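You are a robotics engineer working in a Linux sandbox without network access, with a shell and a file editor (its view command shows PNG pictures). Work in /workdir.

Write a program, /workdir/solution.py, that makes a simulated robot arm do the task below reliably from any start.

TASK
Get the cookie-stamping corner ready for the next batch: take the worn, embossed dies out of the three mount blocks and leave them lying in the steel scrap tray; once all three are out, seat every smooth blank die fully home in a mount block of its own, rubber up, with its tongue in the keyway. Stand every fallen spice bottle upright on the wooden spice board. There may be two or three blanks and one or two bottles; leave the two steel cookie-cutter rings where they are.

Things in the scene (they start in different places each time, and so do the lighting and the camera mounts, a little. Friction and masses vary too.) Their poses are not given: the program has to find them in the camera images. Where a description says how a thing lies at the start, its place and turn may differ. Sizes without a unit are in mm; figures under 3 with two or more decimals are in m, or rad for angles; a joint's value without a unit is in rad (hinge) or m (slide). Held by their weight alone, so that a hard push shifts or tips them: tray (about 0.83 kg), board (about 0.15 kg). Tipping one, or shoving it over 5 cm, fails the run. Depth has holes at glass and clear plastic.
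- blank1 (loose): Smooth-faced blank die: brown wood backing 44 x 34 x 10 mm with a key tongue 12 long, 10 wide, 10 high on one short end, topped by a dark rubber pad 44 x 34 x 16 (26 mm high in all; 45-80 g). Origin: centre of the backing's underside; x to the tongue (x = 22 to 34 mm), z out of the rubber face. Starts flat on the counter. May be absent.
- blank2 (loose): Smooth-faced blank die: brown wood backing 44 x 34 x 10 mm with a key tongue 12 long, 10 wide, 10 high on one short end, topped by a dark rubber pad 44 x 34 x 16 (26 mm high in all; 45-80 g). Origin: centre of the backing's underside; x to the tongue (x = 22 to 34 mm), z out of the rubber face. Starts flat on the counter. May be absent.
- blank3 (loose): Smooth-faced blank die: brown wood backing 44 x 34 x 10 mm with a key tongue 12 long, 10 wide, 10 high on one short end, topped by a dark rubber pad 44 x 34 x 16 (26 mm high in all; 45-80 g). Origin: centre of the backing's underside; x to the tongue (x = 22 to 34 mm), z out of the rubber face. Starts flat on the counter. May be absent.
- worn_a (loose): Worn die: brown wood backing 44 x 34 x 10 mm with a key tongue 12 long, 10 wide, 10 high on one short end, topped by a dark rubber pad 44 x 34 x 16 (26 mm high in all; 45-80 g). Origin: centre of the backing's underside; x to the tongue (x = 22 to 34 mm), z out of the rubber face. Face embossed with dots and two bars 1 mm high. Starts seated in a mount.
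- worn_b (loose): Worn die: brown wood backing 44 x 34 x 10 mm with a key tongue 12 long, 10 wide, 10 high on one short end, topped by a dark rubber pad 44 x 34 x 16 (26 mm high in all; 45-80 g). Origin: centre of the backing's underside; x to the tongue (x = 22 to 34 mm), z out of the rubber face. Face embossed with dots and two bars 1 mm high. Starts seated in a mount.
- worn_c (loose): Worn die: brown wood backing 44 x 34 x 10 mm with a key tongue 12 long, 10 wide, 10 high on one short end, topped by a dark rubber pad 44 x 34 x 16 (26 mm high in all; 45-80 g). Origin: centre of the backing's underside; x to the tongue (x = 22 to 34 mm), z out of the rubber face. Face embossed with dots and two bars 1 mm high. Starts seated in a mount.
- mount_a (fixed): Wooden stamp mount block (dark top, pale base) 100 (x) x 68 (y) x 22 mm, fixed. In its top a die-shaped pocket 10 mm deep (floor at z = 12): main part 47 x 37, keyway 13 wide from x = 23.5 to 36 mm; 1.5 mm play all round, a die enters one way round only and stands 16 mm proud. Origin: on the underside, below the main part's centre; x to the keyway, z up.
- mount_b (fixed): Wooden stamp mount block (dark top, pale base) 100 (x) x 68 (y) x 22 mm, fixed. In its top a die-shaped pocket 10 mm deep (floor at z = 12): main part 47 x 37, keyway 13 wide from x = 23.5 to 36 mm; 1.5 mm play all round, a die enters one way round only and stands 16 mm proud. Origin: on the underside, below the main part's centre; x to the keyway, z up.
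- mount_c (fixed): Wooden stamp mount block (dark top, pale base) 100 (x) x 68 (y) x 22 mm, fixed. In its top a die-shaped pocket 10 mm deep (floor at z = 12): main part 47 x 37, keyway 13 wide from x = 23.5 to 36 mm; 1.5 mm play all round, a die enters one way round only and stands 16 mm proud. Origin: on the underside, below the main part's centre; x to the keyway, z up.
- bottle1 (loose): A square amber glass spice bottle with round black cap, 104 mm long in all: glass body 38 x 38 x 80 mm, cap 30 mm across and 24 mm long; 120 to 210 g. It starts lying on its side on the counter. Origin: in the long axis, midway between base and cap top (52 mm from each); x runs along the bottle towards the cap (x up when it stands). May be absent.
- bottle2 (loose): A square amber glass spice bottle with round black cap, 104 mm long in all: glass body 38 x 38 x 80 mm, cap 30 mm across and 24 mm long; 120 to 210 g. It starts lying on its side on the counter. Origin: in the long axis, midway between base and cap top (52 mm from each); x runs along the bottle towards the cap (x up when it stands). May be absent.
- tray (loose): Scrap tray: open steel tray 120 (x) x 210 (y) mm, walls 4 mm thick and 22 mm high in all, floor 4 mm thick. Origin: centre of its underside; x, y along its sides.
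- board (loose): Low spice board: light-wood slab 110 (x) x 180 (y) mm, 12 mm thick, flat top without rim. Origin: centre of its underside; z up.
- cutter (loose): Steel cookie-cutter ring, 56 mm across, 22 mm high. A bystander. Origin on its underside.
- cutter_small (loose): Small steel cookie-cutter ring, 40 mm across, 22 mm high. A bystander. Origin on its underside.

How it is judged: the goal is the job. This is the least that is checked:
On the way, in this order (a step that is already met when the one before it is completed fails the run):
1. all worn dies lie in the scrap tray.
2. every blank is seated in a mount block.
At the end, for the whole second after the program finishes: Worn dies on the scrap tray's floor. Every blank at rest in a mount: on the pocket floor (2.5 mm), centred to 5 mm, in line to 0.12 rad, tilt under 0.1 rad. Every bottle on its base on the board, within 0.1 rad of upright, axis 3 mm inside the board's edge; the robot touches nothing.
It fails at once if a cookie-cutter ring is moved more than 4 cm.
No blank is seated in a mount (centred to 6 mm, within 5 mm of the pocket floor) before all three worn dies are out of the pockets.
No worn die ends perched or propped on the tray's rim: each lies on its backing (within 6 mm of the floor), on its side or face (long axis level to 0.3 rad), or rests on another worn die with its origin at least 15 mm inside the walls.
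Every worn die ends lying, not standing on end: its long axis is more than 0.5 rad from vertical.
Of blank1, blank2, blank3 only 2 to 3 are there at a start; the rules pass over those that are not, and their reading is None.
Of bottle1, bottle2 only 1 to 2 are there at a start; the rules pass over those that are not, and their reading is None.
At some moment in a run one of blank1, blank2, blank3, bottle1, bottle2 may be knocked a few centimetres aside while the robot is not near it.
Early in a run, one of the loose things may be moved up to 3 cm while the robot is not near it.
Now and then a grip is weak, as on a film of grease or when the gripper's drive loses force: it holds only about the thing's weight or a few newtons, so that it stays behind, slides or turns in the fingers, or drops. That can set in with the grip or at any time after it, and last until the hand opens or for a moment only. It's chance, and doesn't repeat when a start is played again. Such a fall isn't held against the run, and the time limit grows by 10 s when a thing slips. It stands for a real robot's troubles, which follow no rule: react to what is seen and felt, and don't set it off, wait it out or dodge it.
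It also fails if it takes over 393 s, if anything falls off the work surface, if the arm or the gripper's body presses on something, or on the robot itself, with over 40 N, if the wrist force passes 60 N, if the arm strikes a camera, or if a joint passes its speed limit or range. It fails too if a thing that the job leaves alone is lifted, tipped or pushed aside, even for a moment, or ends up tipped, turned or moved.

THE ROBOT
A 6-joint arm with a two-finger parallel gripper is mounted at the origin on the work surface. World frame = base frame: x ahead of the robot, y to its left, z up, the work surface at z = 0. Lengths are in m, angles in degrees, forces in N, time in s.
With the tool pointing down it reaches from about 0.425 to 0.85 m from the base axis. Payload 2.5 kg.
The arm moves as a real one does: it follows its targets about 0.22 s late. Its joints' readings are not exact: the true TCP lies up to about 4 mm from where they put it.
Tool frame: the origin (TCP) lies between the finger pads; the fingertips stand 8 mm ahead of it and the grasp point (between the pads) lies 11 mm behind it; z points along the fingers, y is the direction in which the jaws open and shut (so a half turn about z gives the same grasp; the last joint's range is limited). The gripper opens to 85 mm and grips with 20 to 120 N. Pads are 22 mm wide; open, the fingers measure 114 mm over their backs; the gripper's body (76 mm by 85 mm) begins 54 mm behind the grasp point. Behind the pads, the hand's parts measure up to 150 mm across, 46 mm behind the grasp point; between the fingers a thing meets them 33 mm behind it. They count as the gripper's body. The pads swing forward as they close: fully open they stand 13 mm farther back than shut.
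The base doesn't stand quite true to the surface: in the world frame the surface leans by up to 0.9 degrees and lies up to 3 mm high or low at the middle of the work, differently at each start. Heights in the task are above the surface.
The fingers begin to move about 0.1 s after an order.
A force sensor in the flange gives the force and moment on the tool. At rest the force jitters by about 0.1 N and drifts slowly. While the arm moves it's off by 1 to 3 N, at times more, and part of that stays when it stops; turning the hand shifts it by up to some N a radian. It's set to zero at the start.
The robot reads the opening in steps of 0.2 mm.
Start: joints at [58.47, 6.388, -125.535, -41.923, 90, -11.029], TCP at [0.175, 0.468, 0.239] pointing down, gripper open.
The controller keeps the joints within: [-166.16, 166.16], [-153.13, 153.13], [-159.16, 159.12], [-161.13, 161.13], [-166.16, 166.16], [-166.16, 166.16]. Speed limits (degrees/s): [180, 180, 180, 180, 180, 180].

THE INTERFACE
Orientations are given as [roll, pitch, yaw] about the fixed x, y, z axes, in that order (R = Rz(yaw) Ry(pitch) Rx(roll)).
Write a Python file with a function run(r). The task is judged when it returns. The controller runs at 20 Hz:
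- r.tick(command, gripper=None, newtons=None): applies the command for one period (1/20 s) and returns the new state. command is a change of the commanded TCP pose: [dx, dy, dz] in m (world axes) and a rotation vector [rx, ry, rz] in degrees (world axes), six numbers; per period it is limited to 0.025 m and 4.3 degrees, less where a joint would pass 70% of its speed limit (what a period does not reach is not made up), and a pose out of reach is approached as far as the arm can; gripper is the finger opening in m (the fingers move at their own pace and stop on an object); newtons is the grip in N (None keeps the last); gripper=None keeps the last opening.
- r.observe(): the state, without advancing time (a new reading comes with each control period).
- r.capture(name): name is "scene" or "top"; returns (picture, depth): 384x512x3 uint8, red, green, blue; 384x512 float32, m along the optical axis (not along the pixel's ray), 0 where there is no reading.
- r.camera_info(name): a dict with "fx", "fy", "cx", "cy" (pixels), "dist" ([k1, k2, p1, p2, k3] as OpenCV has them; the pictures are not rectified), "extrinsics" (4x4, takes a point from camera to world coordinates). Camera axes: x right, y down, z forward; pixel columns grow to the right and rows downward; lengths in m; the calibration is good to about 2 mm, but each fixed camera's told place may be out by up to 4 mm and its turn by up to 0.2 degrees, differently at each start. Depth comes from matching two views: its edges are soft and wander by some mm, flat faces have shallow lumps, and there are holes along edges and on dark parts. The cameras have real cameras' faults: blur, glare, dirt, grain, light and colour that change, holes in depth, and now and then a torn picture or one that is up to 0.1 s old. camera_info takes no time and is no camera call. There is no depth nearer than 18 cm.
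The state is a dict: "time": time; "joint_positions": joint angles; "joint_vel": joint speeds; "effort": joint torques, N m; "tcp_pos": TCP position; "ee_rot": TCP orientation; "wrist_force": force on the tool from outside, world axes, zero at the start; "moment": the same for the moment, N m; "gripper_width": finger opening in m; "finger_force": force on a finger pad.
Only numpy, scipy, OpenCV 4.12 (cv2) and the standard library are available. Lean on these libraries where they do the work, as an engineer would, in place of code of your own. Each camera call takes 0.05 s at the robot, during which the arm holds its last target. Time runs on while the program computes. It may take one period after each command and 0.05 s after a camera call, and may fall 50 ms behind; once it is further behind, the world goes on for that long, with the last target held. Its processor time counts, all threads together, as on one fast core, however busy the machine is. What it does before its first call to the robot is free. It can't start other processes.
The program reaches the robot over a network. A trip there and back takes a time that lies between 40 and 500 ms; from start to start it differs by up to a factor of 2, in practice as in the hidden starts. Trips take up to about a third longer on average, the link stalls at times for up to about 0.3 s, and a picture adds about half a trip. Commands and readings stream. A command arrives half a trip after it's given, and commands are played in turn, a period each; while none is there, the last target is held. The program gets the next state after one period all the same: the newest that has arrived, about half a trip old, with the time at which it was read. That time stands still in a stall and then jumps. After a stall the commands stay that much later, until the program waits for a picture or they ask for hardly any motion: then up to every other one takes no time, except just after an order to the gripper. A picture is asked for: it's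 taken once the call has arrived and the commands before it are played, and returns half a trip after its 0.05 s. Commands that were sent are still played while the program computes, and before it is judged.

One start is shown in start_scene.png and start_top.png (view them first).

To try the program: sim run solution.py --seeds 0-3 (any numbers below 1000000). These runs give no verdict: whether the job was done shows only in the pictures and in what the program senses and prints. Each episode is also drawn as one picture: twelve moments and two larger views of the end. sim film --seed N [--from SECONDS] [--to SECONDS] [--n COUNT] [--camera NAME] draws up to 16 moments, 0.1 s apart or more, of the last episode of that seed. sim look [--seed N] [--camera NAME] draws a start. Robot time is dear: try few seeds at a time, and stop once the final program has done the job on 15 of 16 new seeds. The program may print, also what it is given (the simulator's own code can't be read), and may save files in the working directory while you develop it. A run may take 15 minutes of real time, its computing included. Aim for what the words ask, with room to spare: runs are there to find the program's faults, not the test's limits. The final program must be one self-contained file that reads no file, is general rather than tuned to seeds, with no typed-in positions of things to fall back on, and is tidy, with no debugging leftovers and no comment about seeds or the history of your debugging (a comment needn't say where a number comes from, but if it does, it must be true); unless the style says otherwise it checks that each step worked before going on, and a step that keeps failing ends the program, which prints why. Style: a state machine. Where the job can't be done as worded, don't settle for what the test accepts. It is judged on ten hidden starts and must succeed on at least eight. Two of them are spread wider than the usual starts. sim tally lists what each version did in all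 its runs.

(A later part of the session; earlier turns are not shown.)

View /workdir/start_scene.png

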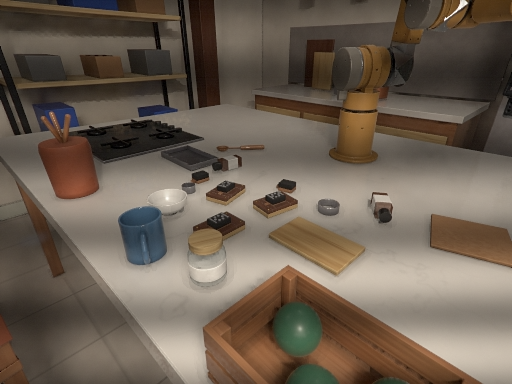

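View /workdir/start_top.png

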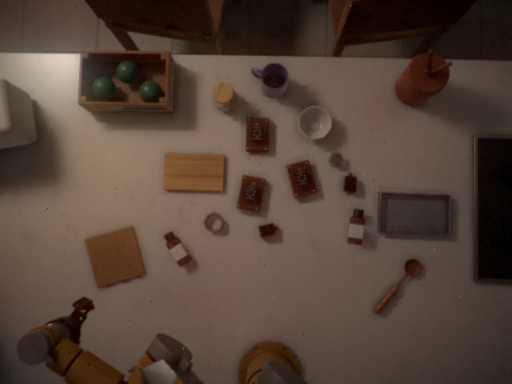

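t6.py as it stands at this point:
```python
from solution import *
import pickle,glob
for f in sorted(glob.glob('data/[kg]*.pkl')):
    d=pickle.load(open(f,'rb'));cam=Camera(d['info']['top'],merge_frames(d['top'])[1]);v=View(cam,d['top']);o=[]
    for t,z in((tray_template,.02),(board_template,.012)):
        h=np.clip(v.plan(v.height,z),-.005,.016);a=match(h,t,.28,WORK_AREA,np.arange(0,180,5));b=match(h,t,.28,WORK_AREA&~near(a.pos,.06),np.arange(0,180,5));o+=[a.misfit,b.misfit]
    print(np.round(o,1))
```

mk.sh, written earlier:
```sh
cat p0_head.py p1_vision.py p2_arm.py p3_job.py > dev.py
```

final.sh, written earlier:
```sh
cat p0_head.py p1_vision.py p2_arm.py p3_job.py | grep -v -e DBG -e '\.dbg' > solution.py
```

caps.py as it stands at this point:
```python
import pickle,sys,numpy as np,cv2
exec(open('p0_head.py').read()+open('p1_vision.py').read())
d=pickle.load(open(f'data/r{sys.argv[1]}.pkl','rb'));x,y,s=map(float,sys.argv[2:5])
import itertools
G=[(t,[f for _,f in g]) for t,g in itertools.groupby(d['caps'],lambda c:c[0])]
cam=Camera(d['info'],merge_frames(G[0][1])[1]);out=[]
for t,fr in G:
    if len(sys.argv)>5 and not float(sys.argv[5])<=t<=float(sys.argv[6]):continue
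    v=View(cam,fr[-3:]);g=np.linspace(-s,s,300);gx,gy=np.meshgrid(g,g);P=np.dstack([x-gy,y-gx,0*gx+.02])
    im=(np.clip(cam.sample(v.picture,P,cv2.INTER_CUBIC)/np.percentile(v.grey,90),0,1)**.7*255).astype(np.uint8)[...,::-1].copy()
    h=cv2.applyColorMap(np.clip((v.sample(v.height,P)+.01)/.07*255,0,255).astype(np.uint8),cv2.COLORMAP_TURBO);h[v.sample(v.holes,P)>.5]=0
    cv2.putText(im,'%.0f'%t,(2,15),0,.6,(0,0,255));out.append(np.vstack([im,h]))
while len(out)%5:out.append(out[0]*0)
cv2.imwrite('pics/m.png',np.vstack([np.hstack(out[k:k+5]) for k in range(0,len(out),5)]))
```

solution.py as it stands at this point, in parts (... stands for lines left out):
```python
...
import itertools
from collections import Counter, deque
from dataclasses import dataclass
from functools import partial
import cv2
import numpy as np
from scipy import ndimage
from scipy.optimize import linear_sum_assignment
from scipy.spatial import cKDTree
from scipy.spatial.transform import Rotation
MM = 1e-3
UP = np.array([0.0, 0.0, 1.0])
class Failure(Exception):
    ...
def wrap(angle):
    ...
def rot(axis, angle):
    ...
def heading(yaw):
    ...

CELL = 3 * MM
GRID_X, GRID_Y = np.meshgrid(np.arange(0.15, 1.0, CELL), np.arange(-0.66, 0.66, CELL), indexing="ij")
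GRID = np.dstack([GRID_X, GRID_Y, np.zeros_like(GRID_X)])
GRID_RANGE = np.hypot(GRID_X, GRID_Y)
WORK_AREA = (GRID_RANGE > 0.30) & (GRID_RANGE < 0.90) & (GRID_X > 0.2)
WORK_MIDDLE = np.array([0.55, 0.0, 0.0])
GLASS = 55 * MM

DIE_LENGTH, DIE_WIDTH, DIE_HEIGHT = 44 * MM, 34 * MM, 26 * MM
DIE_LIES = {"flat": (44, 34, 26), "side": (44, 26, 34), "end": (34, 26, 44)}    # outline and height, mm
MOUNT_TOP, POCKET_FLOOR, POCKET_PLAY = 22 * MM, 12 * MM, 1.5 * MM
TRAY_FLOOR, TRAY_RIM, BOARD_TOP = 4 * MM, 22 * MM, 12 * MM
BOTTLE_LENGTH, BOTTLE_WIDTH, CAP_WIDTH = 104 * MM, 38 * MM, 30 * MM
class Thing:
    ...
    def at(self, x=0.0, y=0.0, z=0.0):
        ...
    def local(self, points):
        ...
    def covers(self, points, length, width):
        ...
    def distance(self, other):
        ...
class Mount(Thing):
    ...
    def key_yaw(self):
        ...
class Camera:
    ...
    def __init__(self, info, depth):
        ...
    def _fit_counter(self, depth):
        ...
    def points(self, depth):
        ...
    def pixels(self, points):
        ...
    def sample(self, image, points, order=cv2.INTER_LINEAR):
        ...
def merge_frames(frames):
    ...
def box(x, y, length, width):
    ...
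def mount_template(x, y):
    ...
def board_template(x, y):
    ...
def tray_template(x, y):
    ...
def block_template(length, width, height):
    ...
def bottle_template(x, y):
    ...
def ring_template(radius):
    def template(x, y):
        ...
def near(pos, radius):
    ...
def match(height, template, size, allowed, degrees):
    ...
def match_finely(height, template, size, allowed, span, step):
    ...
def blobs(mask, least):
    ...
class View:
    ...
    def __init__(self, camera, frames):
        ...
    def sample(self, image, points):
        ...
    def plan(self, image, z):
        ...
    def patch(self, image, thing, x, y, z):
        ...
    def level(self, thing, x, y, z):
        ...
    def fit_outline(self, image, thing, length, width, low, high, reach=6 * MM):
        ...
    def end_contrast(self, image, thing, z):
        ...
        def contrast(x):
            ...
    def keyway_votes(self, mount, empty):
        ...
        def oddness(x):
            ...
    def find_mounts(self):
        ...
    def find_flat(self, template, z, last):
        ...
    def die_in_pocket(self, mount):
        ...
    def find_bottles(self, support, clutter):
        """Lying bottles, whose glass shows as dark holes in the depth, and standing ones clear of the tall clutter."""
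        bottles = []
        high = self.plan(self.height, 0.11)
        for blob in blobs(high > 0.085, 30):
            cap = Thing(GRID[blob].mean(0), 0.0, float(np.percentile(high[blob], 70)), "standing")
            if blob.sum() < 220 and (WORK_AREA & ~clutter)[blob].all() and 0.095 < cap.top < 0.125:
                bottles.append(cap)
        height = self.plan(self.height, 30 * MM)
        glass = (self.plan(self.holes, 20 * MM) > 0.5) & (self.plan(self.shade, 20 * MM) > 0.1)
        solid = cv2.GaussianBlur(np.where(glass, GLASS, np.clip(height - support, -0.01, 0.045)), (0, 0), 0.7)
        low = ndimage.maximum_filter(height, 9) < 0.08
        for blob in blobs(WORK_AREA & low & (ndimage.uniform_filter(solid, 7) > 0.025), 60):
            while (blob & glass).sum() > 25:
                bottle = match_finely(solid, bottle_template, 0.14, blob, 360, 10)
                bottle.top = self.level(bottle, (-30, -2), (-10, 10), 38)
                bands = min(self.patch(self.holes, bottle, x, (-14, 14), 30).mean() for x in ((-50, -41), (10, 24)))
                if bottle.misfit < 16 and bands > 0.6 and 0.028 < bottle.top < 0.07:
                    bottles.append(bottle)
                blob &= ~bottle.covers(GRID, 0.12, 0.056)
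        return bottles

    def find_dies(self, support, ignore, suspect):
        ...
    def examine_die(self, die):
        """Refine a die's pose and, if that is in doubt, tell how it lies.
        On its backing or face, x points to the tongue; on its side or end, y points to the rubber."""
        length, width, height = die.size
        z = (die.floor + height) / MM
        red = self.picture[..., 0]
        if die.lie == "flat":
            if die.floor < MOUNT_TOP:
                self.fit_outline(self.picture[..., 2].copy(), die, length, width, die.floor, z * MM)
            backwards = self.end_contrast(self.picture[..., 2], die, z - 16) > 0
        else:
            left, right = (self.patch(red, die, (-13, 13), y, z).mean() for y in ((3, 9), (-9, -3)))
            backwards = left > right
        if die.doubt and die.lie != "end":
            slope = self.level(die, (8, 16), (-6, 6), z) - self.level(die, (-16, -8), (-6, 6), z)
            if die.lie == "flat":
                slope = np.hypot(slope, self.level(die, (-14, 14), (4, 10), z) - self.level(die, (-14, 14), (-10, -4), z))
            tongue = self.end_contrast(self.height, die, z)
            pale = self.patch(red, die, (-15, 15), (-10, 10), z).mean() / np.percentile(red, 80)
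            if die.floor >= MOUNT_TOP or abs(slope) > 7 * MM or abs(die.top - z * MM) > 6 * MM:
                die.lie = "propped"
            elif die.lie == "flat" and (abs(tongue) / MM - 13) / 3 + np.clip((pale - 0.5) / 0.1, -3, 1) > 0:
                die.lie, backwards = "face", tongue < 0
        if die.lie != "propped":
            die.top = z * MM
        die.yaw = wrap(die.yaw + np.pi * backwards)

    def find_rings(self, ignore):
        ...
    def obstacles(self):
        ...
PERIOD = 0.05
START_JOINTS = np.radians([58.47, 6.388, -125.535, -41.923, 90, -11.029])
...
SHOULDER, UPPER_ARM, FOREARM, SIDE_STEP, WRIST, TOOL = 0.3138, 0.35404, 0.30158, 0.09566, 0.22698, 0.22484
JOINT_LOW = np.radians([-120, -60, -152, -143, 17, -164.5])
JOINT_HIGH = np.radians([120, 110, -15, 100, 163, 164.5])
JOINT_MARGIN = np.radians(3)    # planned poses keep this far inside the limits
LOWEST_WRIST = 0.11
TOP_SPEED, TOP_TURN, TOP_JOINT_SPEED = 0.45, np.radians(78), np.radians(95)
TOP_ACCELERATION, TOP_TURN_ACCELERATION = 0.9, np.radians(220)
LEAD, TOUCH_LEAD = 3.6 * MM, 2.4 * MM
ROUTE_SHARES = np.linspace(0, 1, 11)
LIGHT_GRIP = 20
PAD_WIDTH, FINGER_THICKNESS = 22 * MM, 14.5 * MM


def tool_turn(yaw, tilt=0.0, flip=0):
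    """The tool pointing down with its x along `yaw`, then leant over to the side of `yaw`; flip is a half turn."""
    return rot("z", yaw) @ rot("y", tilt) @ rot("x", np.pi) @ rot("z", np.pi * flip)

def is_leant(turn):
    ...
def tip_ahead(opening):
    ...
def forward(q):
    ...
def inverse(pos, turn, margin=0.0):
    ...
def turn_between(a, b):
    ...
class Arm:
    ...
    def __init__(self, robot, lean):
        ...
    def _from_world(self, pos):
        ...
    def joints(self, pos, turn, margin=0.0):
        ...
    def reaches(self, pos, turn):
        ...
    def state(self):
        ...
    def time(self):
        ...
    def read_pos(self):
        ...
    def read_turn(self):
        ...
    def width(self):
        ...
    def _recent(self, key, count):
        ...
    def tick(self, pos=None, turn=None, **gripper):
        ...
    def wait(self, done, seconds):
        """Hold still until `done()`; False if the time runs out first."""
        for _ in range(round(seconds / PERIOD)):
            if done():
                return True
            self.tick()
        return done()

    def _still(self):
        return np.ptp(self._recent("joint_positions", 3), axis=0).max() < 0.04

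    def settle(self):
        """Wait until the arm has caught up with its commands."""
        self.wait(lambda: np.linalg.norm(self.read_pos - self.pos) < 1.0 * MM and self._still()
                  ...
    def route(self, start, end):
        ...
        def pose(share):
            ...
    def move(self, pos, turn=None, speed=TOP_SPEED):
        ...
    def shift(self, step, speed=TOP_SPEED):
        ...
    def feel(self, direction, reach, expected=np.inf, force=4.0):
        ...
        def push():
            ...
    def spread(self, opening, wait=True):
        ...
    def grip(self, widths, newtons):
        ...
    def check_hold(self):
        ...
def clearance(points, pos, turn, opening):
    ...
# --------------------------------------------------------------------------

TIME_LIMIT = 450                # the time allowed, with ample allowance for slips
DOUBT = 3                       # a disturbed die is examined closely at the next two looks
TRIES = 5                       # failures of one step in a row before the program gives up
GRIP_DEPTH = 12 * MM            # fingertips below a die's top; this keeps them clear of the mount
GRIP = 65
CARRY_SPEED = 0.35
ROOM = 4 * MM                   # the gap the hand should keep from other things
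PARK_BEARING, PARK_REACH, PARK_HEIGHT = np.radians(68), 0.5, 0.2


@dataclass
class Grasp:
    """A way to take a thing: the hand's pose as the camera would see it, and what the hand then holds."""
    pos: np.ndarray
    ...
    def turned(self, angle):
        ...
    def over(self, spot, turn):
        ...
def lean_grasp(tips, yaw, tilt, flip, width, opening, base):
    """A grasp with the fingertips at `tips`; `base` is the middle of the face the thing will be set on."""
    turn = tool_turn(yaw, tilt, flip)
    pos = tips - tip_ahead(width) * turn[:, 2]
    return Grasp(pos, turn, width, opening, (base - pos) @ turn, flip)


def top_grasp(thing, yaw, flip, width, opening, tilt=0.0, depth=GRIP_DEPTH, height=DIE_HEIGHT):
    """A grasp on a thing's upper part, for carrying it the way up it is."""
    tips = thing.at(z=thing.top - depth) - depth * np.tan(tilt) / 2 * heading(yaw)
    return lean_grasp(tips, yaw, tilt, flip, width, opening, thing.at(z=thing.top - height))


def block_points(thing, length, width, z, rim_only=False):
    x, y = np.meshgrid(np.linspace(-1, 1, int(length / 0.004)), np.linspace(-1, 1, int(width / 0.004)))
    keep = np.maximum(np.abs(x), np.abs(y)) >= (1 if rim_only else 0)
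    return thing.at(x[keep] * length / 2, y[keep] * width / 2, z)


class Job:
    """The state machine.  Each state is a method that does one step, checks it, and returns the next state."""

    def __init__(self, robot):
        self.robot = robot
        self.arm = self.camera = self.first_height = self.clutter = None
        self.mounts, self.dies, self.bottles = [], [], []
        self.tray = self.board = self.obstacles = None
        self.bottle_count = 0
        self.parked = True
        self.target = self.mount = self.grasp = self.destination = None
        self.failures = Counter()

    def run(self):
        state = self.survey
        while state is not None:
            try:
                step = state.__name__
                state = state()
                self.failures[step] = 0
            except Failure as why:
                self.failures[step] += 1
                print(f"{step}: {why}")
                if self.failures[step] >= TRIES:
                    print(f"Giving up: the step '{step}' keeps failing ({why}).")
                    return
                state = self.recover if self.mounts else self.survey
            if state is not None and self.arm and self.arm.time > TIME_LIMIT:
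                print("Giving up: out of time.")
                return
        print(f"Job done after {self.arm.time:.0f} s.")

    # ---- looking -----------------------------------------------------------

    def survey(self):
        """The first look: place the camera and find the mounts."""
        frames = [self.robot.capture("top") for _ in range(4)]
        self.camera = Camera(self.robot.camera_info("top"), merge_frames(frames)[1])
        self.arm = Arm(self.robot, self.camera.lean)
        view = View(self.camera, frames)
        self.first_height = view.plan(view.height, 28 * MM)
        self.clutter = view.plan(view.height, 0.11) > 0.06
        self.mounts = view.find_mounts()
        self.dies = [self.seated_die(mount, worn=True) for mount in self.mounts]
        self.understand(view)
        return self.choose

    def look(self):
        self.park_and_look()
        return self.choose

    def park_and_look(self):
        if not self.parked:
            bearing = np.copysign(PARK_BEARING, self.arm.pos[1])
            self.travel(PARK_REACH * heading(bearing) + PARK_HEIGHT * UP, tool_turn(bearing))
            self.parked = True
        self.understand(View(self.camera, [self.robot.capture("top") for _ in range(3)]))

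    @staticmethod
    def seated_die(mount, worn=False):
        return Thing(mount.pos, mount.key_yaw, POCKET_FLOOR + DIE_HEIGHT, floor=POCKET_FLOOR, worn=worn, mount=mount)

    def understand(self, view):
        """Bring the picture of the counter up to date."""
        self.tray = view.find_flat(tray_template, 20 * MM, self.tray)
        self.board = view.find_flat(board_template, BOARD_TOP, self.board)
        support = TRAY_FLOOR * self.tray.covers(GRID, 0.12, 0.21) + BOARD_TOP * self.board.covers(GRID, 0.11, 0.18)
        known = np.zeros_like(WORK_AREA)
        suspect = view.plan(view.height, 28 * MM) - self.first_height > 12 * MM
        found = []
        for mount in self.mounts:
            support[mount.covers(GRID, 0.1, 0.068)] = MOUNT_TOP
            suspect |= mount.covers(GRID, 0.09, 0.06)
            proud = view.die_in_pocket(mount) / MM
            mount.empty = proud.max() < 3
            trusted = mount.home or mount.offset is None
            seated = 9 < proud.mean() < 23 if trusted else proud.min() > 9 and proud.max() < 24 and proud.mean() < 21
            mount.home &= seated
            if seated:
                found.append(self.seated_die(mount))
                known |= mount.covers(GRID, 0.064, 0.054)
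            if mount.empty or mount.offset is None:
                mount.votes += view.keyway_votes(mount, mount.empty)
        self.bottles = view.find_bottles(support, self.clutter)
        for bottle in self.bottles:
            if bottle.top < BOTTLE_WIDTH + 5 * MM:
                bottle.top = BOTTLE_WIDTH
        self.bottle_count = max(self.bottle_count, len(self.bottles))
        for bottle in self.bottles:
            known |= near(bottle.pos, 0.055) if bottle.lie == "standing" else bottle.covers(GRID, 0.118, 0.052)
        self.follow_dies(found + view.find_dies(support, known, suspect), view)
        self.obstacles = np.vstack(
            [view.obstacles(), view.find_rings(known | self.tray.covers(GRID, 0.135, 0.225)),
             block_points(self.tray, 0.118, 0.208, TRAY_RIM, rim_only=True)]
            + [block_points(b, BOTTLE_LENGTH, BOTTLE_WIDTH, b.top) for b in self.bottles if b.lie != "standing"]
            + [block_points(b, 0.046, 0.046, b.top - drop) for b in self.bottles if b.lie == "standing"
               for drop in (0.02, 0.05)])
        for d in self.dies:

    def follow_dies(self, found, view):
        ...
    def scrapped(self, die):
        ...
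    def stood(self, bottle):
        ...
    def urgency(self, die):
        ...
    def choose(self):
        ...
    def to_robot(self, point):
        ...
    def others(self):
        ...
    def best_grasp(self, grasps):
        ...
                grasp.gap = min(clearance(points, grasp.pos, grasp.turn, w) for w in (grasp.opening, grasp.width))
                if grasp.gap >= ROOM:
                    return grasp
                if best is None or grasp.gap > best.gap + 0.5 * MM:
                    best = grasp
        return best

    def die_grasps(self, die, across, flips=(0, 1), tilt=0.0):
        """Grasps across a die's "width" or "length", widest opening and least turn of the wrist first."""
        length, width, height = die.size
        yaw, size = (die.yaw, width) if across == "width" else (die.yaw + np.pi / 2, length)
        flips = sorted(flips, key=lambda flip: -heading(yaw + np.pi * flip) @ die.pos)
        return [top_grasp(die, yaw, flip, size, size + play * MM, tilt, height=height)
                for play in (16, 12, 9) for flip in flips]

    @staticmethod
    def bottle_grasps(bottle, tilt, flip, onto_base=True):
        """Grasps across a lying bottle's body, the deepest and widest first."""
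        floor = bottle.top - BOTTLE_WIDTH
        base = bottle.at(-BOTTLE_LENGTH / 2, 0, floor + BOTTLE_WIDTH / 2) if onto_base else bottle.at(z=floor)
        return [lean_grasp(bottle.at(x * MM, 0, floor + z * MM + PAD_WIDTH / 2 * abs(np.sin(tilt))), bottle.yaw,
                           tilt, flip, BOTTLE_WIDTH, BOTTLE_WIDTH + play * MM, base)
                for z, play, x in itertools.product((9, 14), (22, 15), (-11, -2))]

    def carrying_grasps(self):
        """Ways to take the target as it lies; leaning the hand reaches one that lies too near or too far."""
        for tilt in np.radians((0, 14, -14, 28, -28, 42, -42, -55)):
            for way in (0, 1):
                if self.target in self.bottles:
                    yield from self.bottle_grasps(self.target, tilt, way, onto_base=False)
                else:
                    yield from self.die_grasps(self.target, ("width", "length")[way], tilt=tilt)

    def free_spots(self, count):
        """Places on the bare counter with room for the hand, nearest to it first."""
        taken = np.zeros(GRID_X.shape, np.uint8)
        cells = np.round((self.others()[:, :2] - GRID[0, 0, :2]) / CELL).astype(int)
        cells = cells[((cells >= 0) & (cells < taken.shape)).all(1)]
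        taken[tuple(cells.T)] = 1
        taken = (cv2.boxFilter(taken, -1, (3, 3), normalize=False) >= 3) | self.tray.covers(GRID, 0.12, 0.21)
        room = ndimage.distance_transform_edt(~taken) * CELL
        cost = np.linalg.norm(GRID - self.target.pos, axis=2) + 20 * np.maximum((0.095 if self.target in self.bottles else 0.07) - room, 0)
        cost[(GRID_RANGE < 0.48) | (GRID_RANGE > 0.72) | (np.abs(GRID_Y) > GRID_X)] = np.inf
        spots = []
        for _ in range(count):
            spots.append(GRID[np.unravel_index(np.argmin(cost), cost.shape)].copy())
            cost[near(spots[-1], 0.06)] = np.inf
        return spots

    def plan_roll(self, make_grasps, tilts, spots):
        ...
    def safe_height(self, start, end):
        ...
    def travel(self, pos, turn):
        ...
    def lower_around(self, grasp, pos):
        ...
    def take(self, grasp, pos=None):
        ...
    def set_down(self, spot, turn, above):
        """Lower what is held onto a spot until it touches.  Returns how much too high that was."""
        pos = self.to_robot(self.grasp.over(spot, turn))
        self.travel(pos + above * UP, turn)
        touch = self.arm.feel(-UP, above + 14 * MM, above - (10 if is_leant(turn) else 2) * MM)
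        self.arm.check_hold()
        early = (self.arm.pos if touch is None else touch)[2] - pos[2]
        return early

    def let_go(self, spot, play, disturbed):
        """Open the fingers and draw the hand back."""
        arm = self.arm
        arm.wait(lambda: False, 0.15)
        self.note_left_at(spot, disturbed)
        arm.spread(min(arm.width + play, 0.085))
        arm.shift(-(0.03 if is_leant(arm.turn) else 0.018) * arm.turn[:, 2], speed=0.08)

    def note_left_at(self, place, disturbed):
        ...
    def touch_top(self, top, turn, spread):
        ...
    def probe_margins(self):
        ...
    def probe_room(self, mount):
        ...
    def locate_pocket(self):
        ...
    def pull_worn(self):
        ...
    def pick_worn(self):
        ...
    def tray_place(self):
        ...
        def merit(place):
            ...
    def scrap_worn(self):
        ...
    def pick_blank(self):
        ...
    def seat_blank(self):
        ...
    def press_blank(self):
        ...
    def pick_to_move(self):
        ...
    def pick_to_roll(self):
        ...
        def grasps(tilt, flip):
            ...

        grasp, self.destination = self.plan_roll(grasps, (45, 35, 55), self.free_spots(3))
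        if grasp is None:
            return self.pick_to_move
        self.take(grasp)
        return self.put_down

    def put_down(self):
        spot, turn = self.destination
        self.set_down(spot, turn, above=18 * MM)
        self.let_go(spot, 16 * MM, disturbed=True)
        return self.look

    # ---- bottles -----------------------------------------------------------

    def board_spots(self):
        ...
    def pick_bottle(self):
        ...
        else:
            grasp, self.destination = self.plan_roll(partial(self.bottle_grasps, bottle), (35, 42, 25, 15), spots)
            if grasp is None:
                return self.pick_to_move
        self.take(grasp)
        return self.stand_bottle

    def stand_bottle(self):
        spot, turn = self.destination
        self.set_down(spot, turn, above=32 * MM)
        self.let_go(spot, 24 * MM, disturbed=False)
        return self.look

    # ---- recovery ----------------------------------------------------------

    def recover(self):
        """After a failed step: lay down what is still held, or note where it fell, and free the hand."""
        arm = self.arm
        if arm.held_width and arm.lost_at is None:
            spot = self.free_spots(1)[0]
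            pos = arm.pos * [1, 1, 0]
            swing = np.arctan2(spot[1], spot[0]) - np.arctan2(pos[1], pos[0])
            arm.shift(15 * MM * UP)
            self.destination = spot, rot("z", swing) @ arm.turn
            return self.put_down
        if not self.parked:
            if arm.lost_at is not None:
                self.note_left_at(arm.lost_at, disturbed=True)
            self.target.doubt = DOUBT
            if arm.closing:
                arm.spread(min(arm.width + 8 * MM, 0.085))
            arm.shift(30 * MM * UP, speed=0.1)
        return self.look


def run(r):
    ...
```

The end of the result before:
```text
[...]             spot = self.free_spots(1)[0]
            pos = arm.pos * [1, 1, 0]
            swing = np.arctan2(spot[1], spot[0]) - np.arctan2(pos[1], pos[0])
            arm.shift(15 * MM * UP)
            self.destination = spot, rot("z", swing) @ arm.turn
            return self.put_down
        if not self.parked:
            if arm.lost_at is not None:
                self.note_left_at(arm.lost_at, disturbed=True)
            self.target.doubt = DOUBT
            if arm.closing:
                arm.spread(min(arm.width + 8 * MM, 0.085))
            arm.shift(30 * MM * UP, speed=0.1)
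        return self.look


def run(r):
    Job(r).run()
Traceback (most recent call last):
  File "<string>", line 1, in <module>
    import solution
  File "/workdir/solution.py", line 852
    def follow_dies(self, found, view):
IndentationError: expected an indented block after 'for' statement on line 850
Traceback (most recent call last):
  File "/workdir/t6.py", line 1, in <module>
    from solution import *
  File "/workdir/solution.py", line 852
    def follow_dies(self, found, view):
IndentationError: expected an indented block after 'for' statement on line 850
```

```bash
cd /workdir; python3 - <<'E'
s=open('p3_job.py').read()
s=s.replace('''        for d in self.dies:
            if not d.mount: print(''','''        for d in [d for d in self.dies if not d.mount]: print(''')
s=s.replace('''        cost = np.linalg.norm(GRID - self.target.pos, axis=2) + 20 * np.maximum((0.095 if self.target in self.bottles else 0.07) - room, 0)
''','''        wanted = 0.095 if self.target in self.bottles else 0.07
        cost = np.linalg.norm(GRID - self.target.pos, axis=2) + 20 * np.maximum(wanted - room, 0)
''')
s=s.replace("        if not self.parked:\n            if arm.lost_at","        if not self.parked or arm.lost_at is not None:\n            if arm.lost_at")
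s=s.replace("tilt=0.0, depth=GRIP_DEPTH, height=DIE_HEIGHT):","tilt=0.0, aside=0.0, depth=GRIP_DEPTH, height=DIE_HEIGHT):").replace("thing.at(z=thing.top - depth) - depth * np.tan(tilt) / 2 * heading(yaw)","thing.at(z=thing.top - depth) + (aside - depth * np.tan(tilt) / 2) * heading(yaw)")
s=s.replace("flips=(0, 1), tilt=0.0):","flips=(0, 1), tilt=0.0, aside=0.0):").replace("size + play * MM, tilt, height=height)","size + play * MM, tilt, aside, height=height)")
a=s.index('    @staticmethod\n    def bottle_grasps');b=s.index('    def free_spots')
s=s[:a]+'''    @staticmethod
    def bottle_grasps(bottle, tilt, flip, to_stand=True):
        """Grasps across a lying bottle's body, the deepest and widest first.  Just to move it, a poorer hold does."""
        floor = bottle.top - BOTTLE_WIDTH
        base = bottle.at(-BOTTLE_LENGTH / 2, 0, floor + BOTTLE_WIDTH / 2) if to_stand else bottle.at(z=floor)
        heights, places = ((9, 14), (-11, -2)) if to_stand else ((9, 14, 26), (-11, 8, -28))
        return [lean_grasp(bottle.at(x * MM, 0, floor + z * MM + PAD_WIDTH / 2 * abs(np.sin(tilt))), bottle.yaw,
                           tilt, flip, BOTTLE_WIDTH, BOTTLE_WIDTH + play * MM, base)
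                for z, play, x in itertools.product(heights, (22, 15), places)]

    def carrying_grasps(self):
        """Ways to take the target as it lies; leaning the hand reaches one that lies too near or too far."""
        for tilt in np.radians((0, 14, -14, 28, -28, 42, -42, -55)):
            if self.target in self.bottles:
                for flip in (0, 1):
                    yield from self.bottle_grasps(self.target, tilt, flip, to_stand=False)
            else:
                for aside, across in itertools.product((0,) if tilt else (0, 9, -9), ("width", "length")):
                    yield from self.die_grasps(self.target, across, tilt=tilt, aside=aside * MM)

'''+s[b:]
s=s.replace('''        early = (self.arm.pos if touch is None else touch)[2] - pos[2]
        print('DBG   early %.1f' % (early / MM), touch is None)
        return early
''','''        print('DBG   early %.1f' % (((self.arm.pos if touch is None else touch)[2] - pos[2]) / MM), touch is None)
        return (self.arm.pos if touch is None else touch)[2] - pos[2]
''')
s=s.replace('''        for bottle in self.bottles:
            if bottle.top < BOTTLE_WIDTH + 5 * MM:
                bottle.top = BOTTLE_WIDTH
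''','')
s=s.replace("GRIP = 65\nCARRY_SPEED = 0.35\n","GRIP = 65                       # N\nCARRY_SPEED = 0.35              # m/s\n")
s=s.replace('''    def put_down(self):
''','''    def put_down(self):
        """Lay what is held on the counter; the next look shows how it lies."""
''').replace('''    def stand_bottle(self):
''','''    def stand_bottle(self):
        """Set the bottle on the board; the next look shows whether it stands."""
''').replace('''    def look(self):
''','''    def look(self):
        """Move the arm out of the camera's view and see what the last step has done."""
''').replace("room for the hand, nearest to it first","room for the hand, nearest to the target first")
s=s.replace("arm.wait(lambda: False, 0.15)","arm.pause(0.15)")
open('p3_job.py','w').write(s)
s=open('p2_arm.py').read()
s=s.replace('''    def _still(self):''','''    def pause(self, seconds):
        self.wait(lambda: False, seconds)

    def _still(self):''')
s=s.replace("LEAD, TOUCH_LEAD = 3.6 * MM, 2.4 * MM","LEAD, TOUCH_LEAD = 3.6 * MM, 2.4 * MM       # see `Arm.feel`").replace("LIGHT_GRIP = 20\n","LIGHT_GRIP = 20                 # N\n")
open('p2_arm.py','w').write(s)
s=open('p1_vision.py').read()
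s=s.replace('''                slope = np.hypot(slope, self.level(die, (-14, 14), (4, 10), z) - self.level(die, (-14, 14), (-10, -4), z))
''','''                across = self.level(die, (-14, 14), (4, 10), z) - self.level(die, (-14, 14), (-10, -4), z)
                slope = np.hypot(slope, across)
''')
s=s.replace('''                    bottles.append(bottle)
''','''                    if bottle.top < BOTTLE_WIDTH + 5 * MM:
                        bottle.top = BOTTLE_WIDTH
                    bottles.append(bottle)
''').replace("GLASS = 70 * MM","GLASS").replace("GLASS = 55 * MM","GLASS = 55 * MM                 # the height that stands in for a hole in the depth when bottles are matched")
open('p1_vision.py','w').write(s)
E
sh final.sh; sh mk.sh; python3 -c "import solution"; awk 'length>120{print FILENAME": "FNR}' solution.py; grep -n -i -e dbg -e seed solution.py; python3 t6.py; for i in 0 1 2 3; do OMP_NUM_THREADS=1 python3 fuzz.py $i > fz$i.log 2>&1 & done; wait; cat fz?.log | grep -v '^\[0'
```

```text
[3.1 4.1 2.  4.1]
[3.2 4.2 2.  4.7]
[3.3 3.9 2.3 4. ]
[3.1 4.3 2.6 3.6]
[2.8 4.1 2.2 4.2]
[3.4 4.3 2.3 4.2]
[2.9 4.2 2.2 4.3]
[2.9 4.4 2.4 4. ]
[3.  4.2 2.4 3.9]
[3.1 4.3 2.3 4.2]
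[3.5 4.3 3.2 4.2]
[3.  4.4 2.2 4.3]
[3.1 3.9 2.3 4.7]
[2.9 4.3 2.2 4.5]
[('bottle', 'False', 36), ('bottle', 'True', 8), ('end', 'False', 16), ('end', 'True', 15), ('face', 'False', 17), ('face', 'True', 12), ('flat', 'False', 14), ('flat', 'True', 9), ('side', 'False', 19), ('side', 'True', 8), ('worn', 'False', 26)]
[('bottle', 'False', 41), ('bottle', 'True', 8), ('end', 'False', 14), ('end', 'True', 11), ('face', 'False', 15), ('face', 'True', 6), ('flat', 'False', 17), ('flat', 'True', 8), ('side', 'False', 19), ('side', 'True', 13), ('worn', 'False', 28)]
bottle 0.77 -23 rel -64 ['pick_bottle'] there is no way there within the arm's reach
bottle 0.77 14 rel -64 ['pick_bottle', 'pick_to_move', 'put_down', 'park'] there is no way there within the arm's reach
[('bottle', 'False', 25), ('bottle', 'True', 9), ('bottle', 'fail', 2), ('end', 'False', 5), ('end', 'True', 8), ('face', 'False', 11), ('face', 'True', 11), ('flat', 'False', 9), ('flat', 'True', 7), ('side', 'False', 13), ('side', 'True', 16), ('worn', 'False', 19)]
[('bottle', 'False', 30), ('bottle', 'True', 15), ('end', 'False', 7), ('end', 'True', 3), ('face', 'False', 14), ('face', 'True', 12), ('flat', 'False', 11), ('flat', 'True', 6), ('side', 'False', 8), ('side', 'True', 7), ('worn', 'False', 22)]
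```

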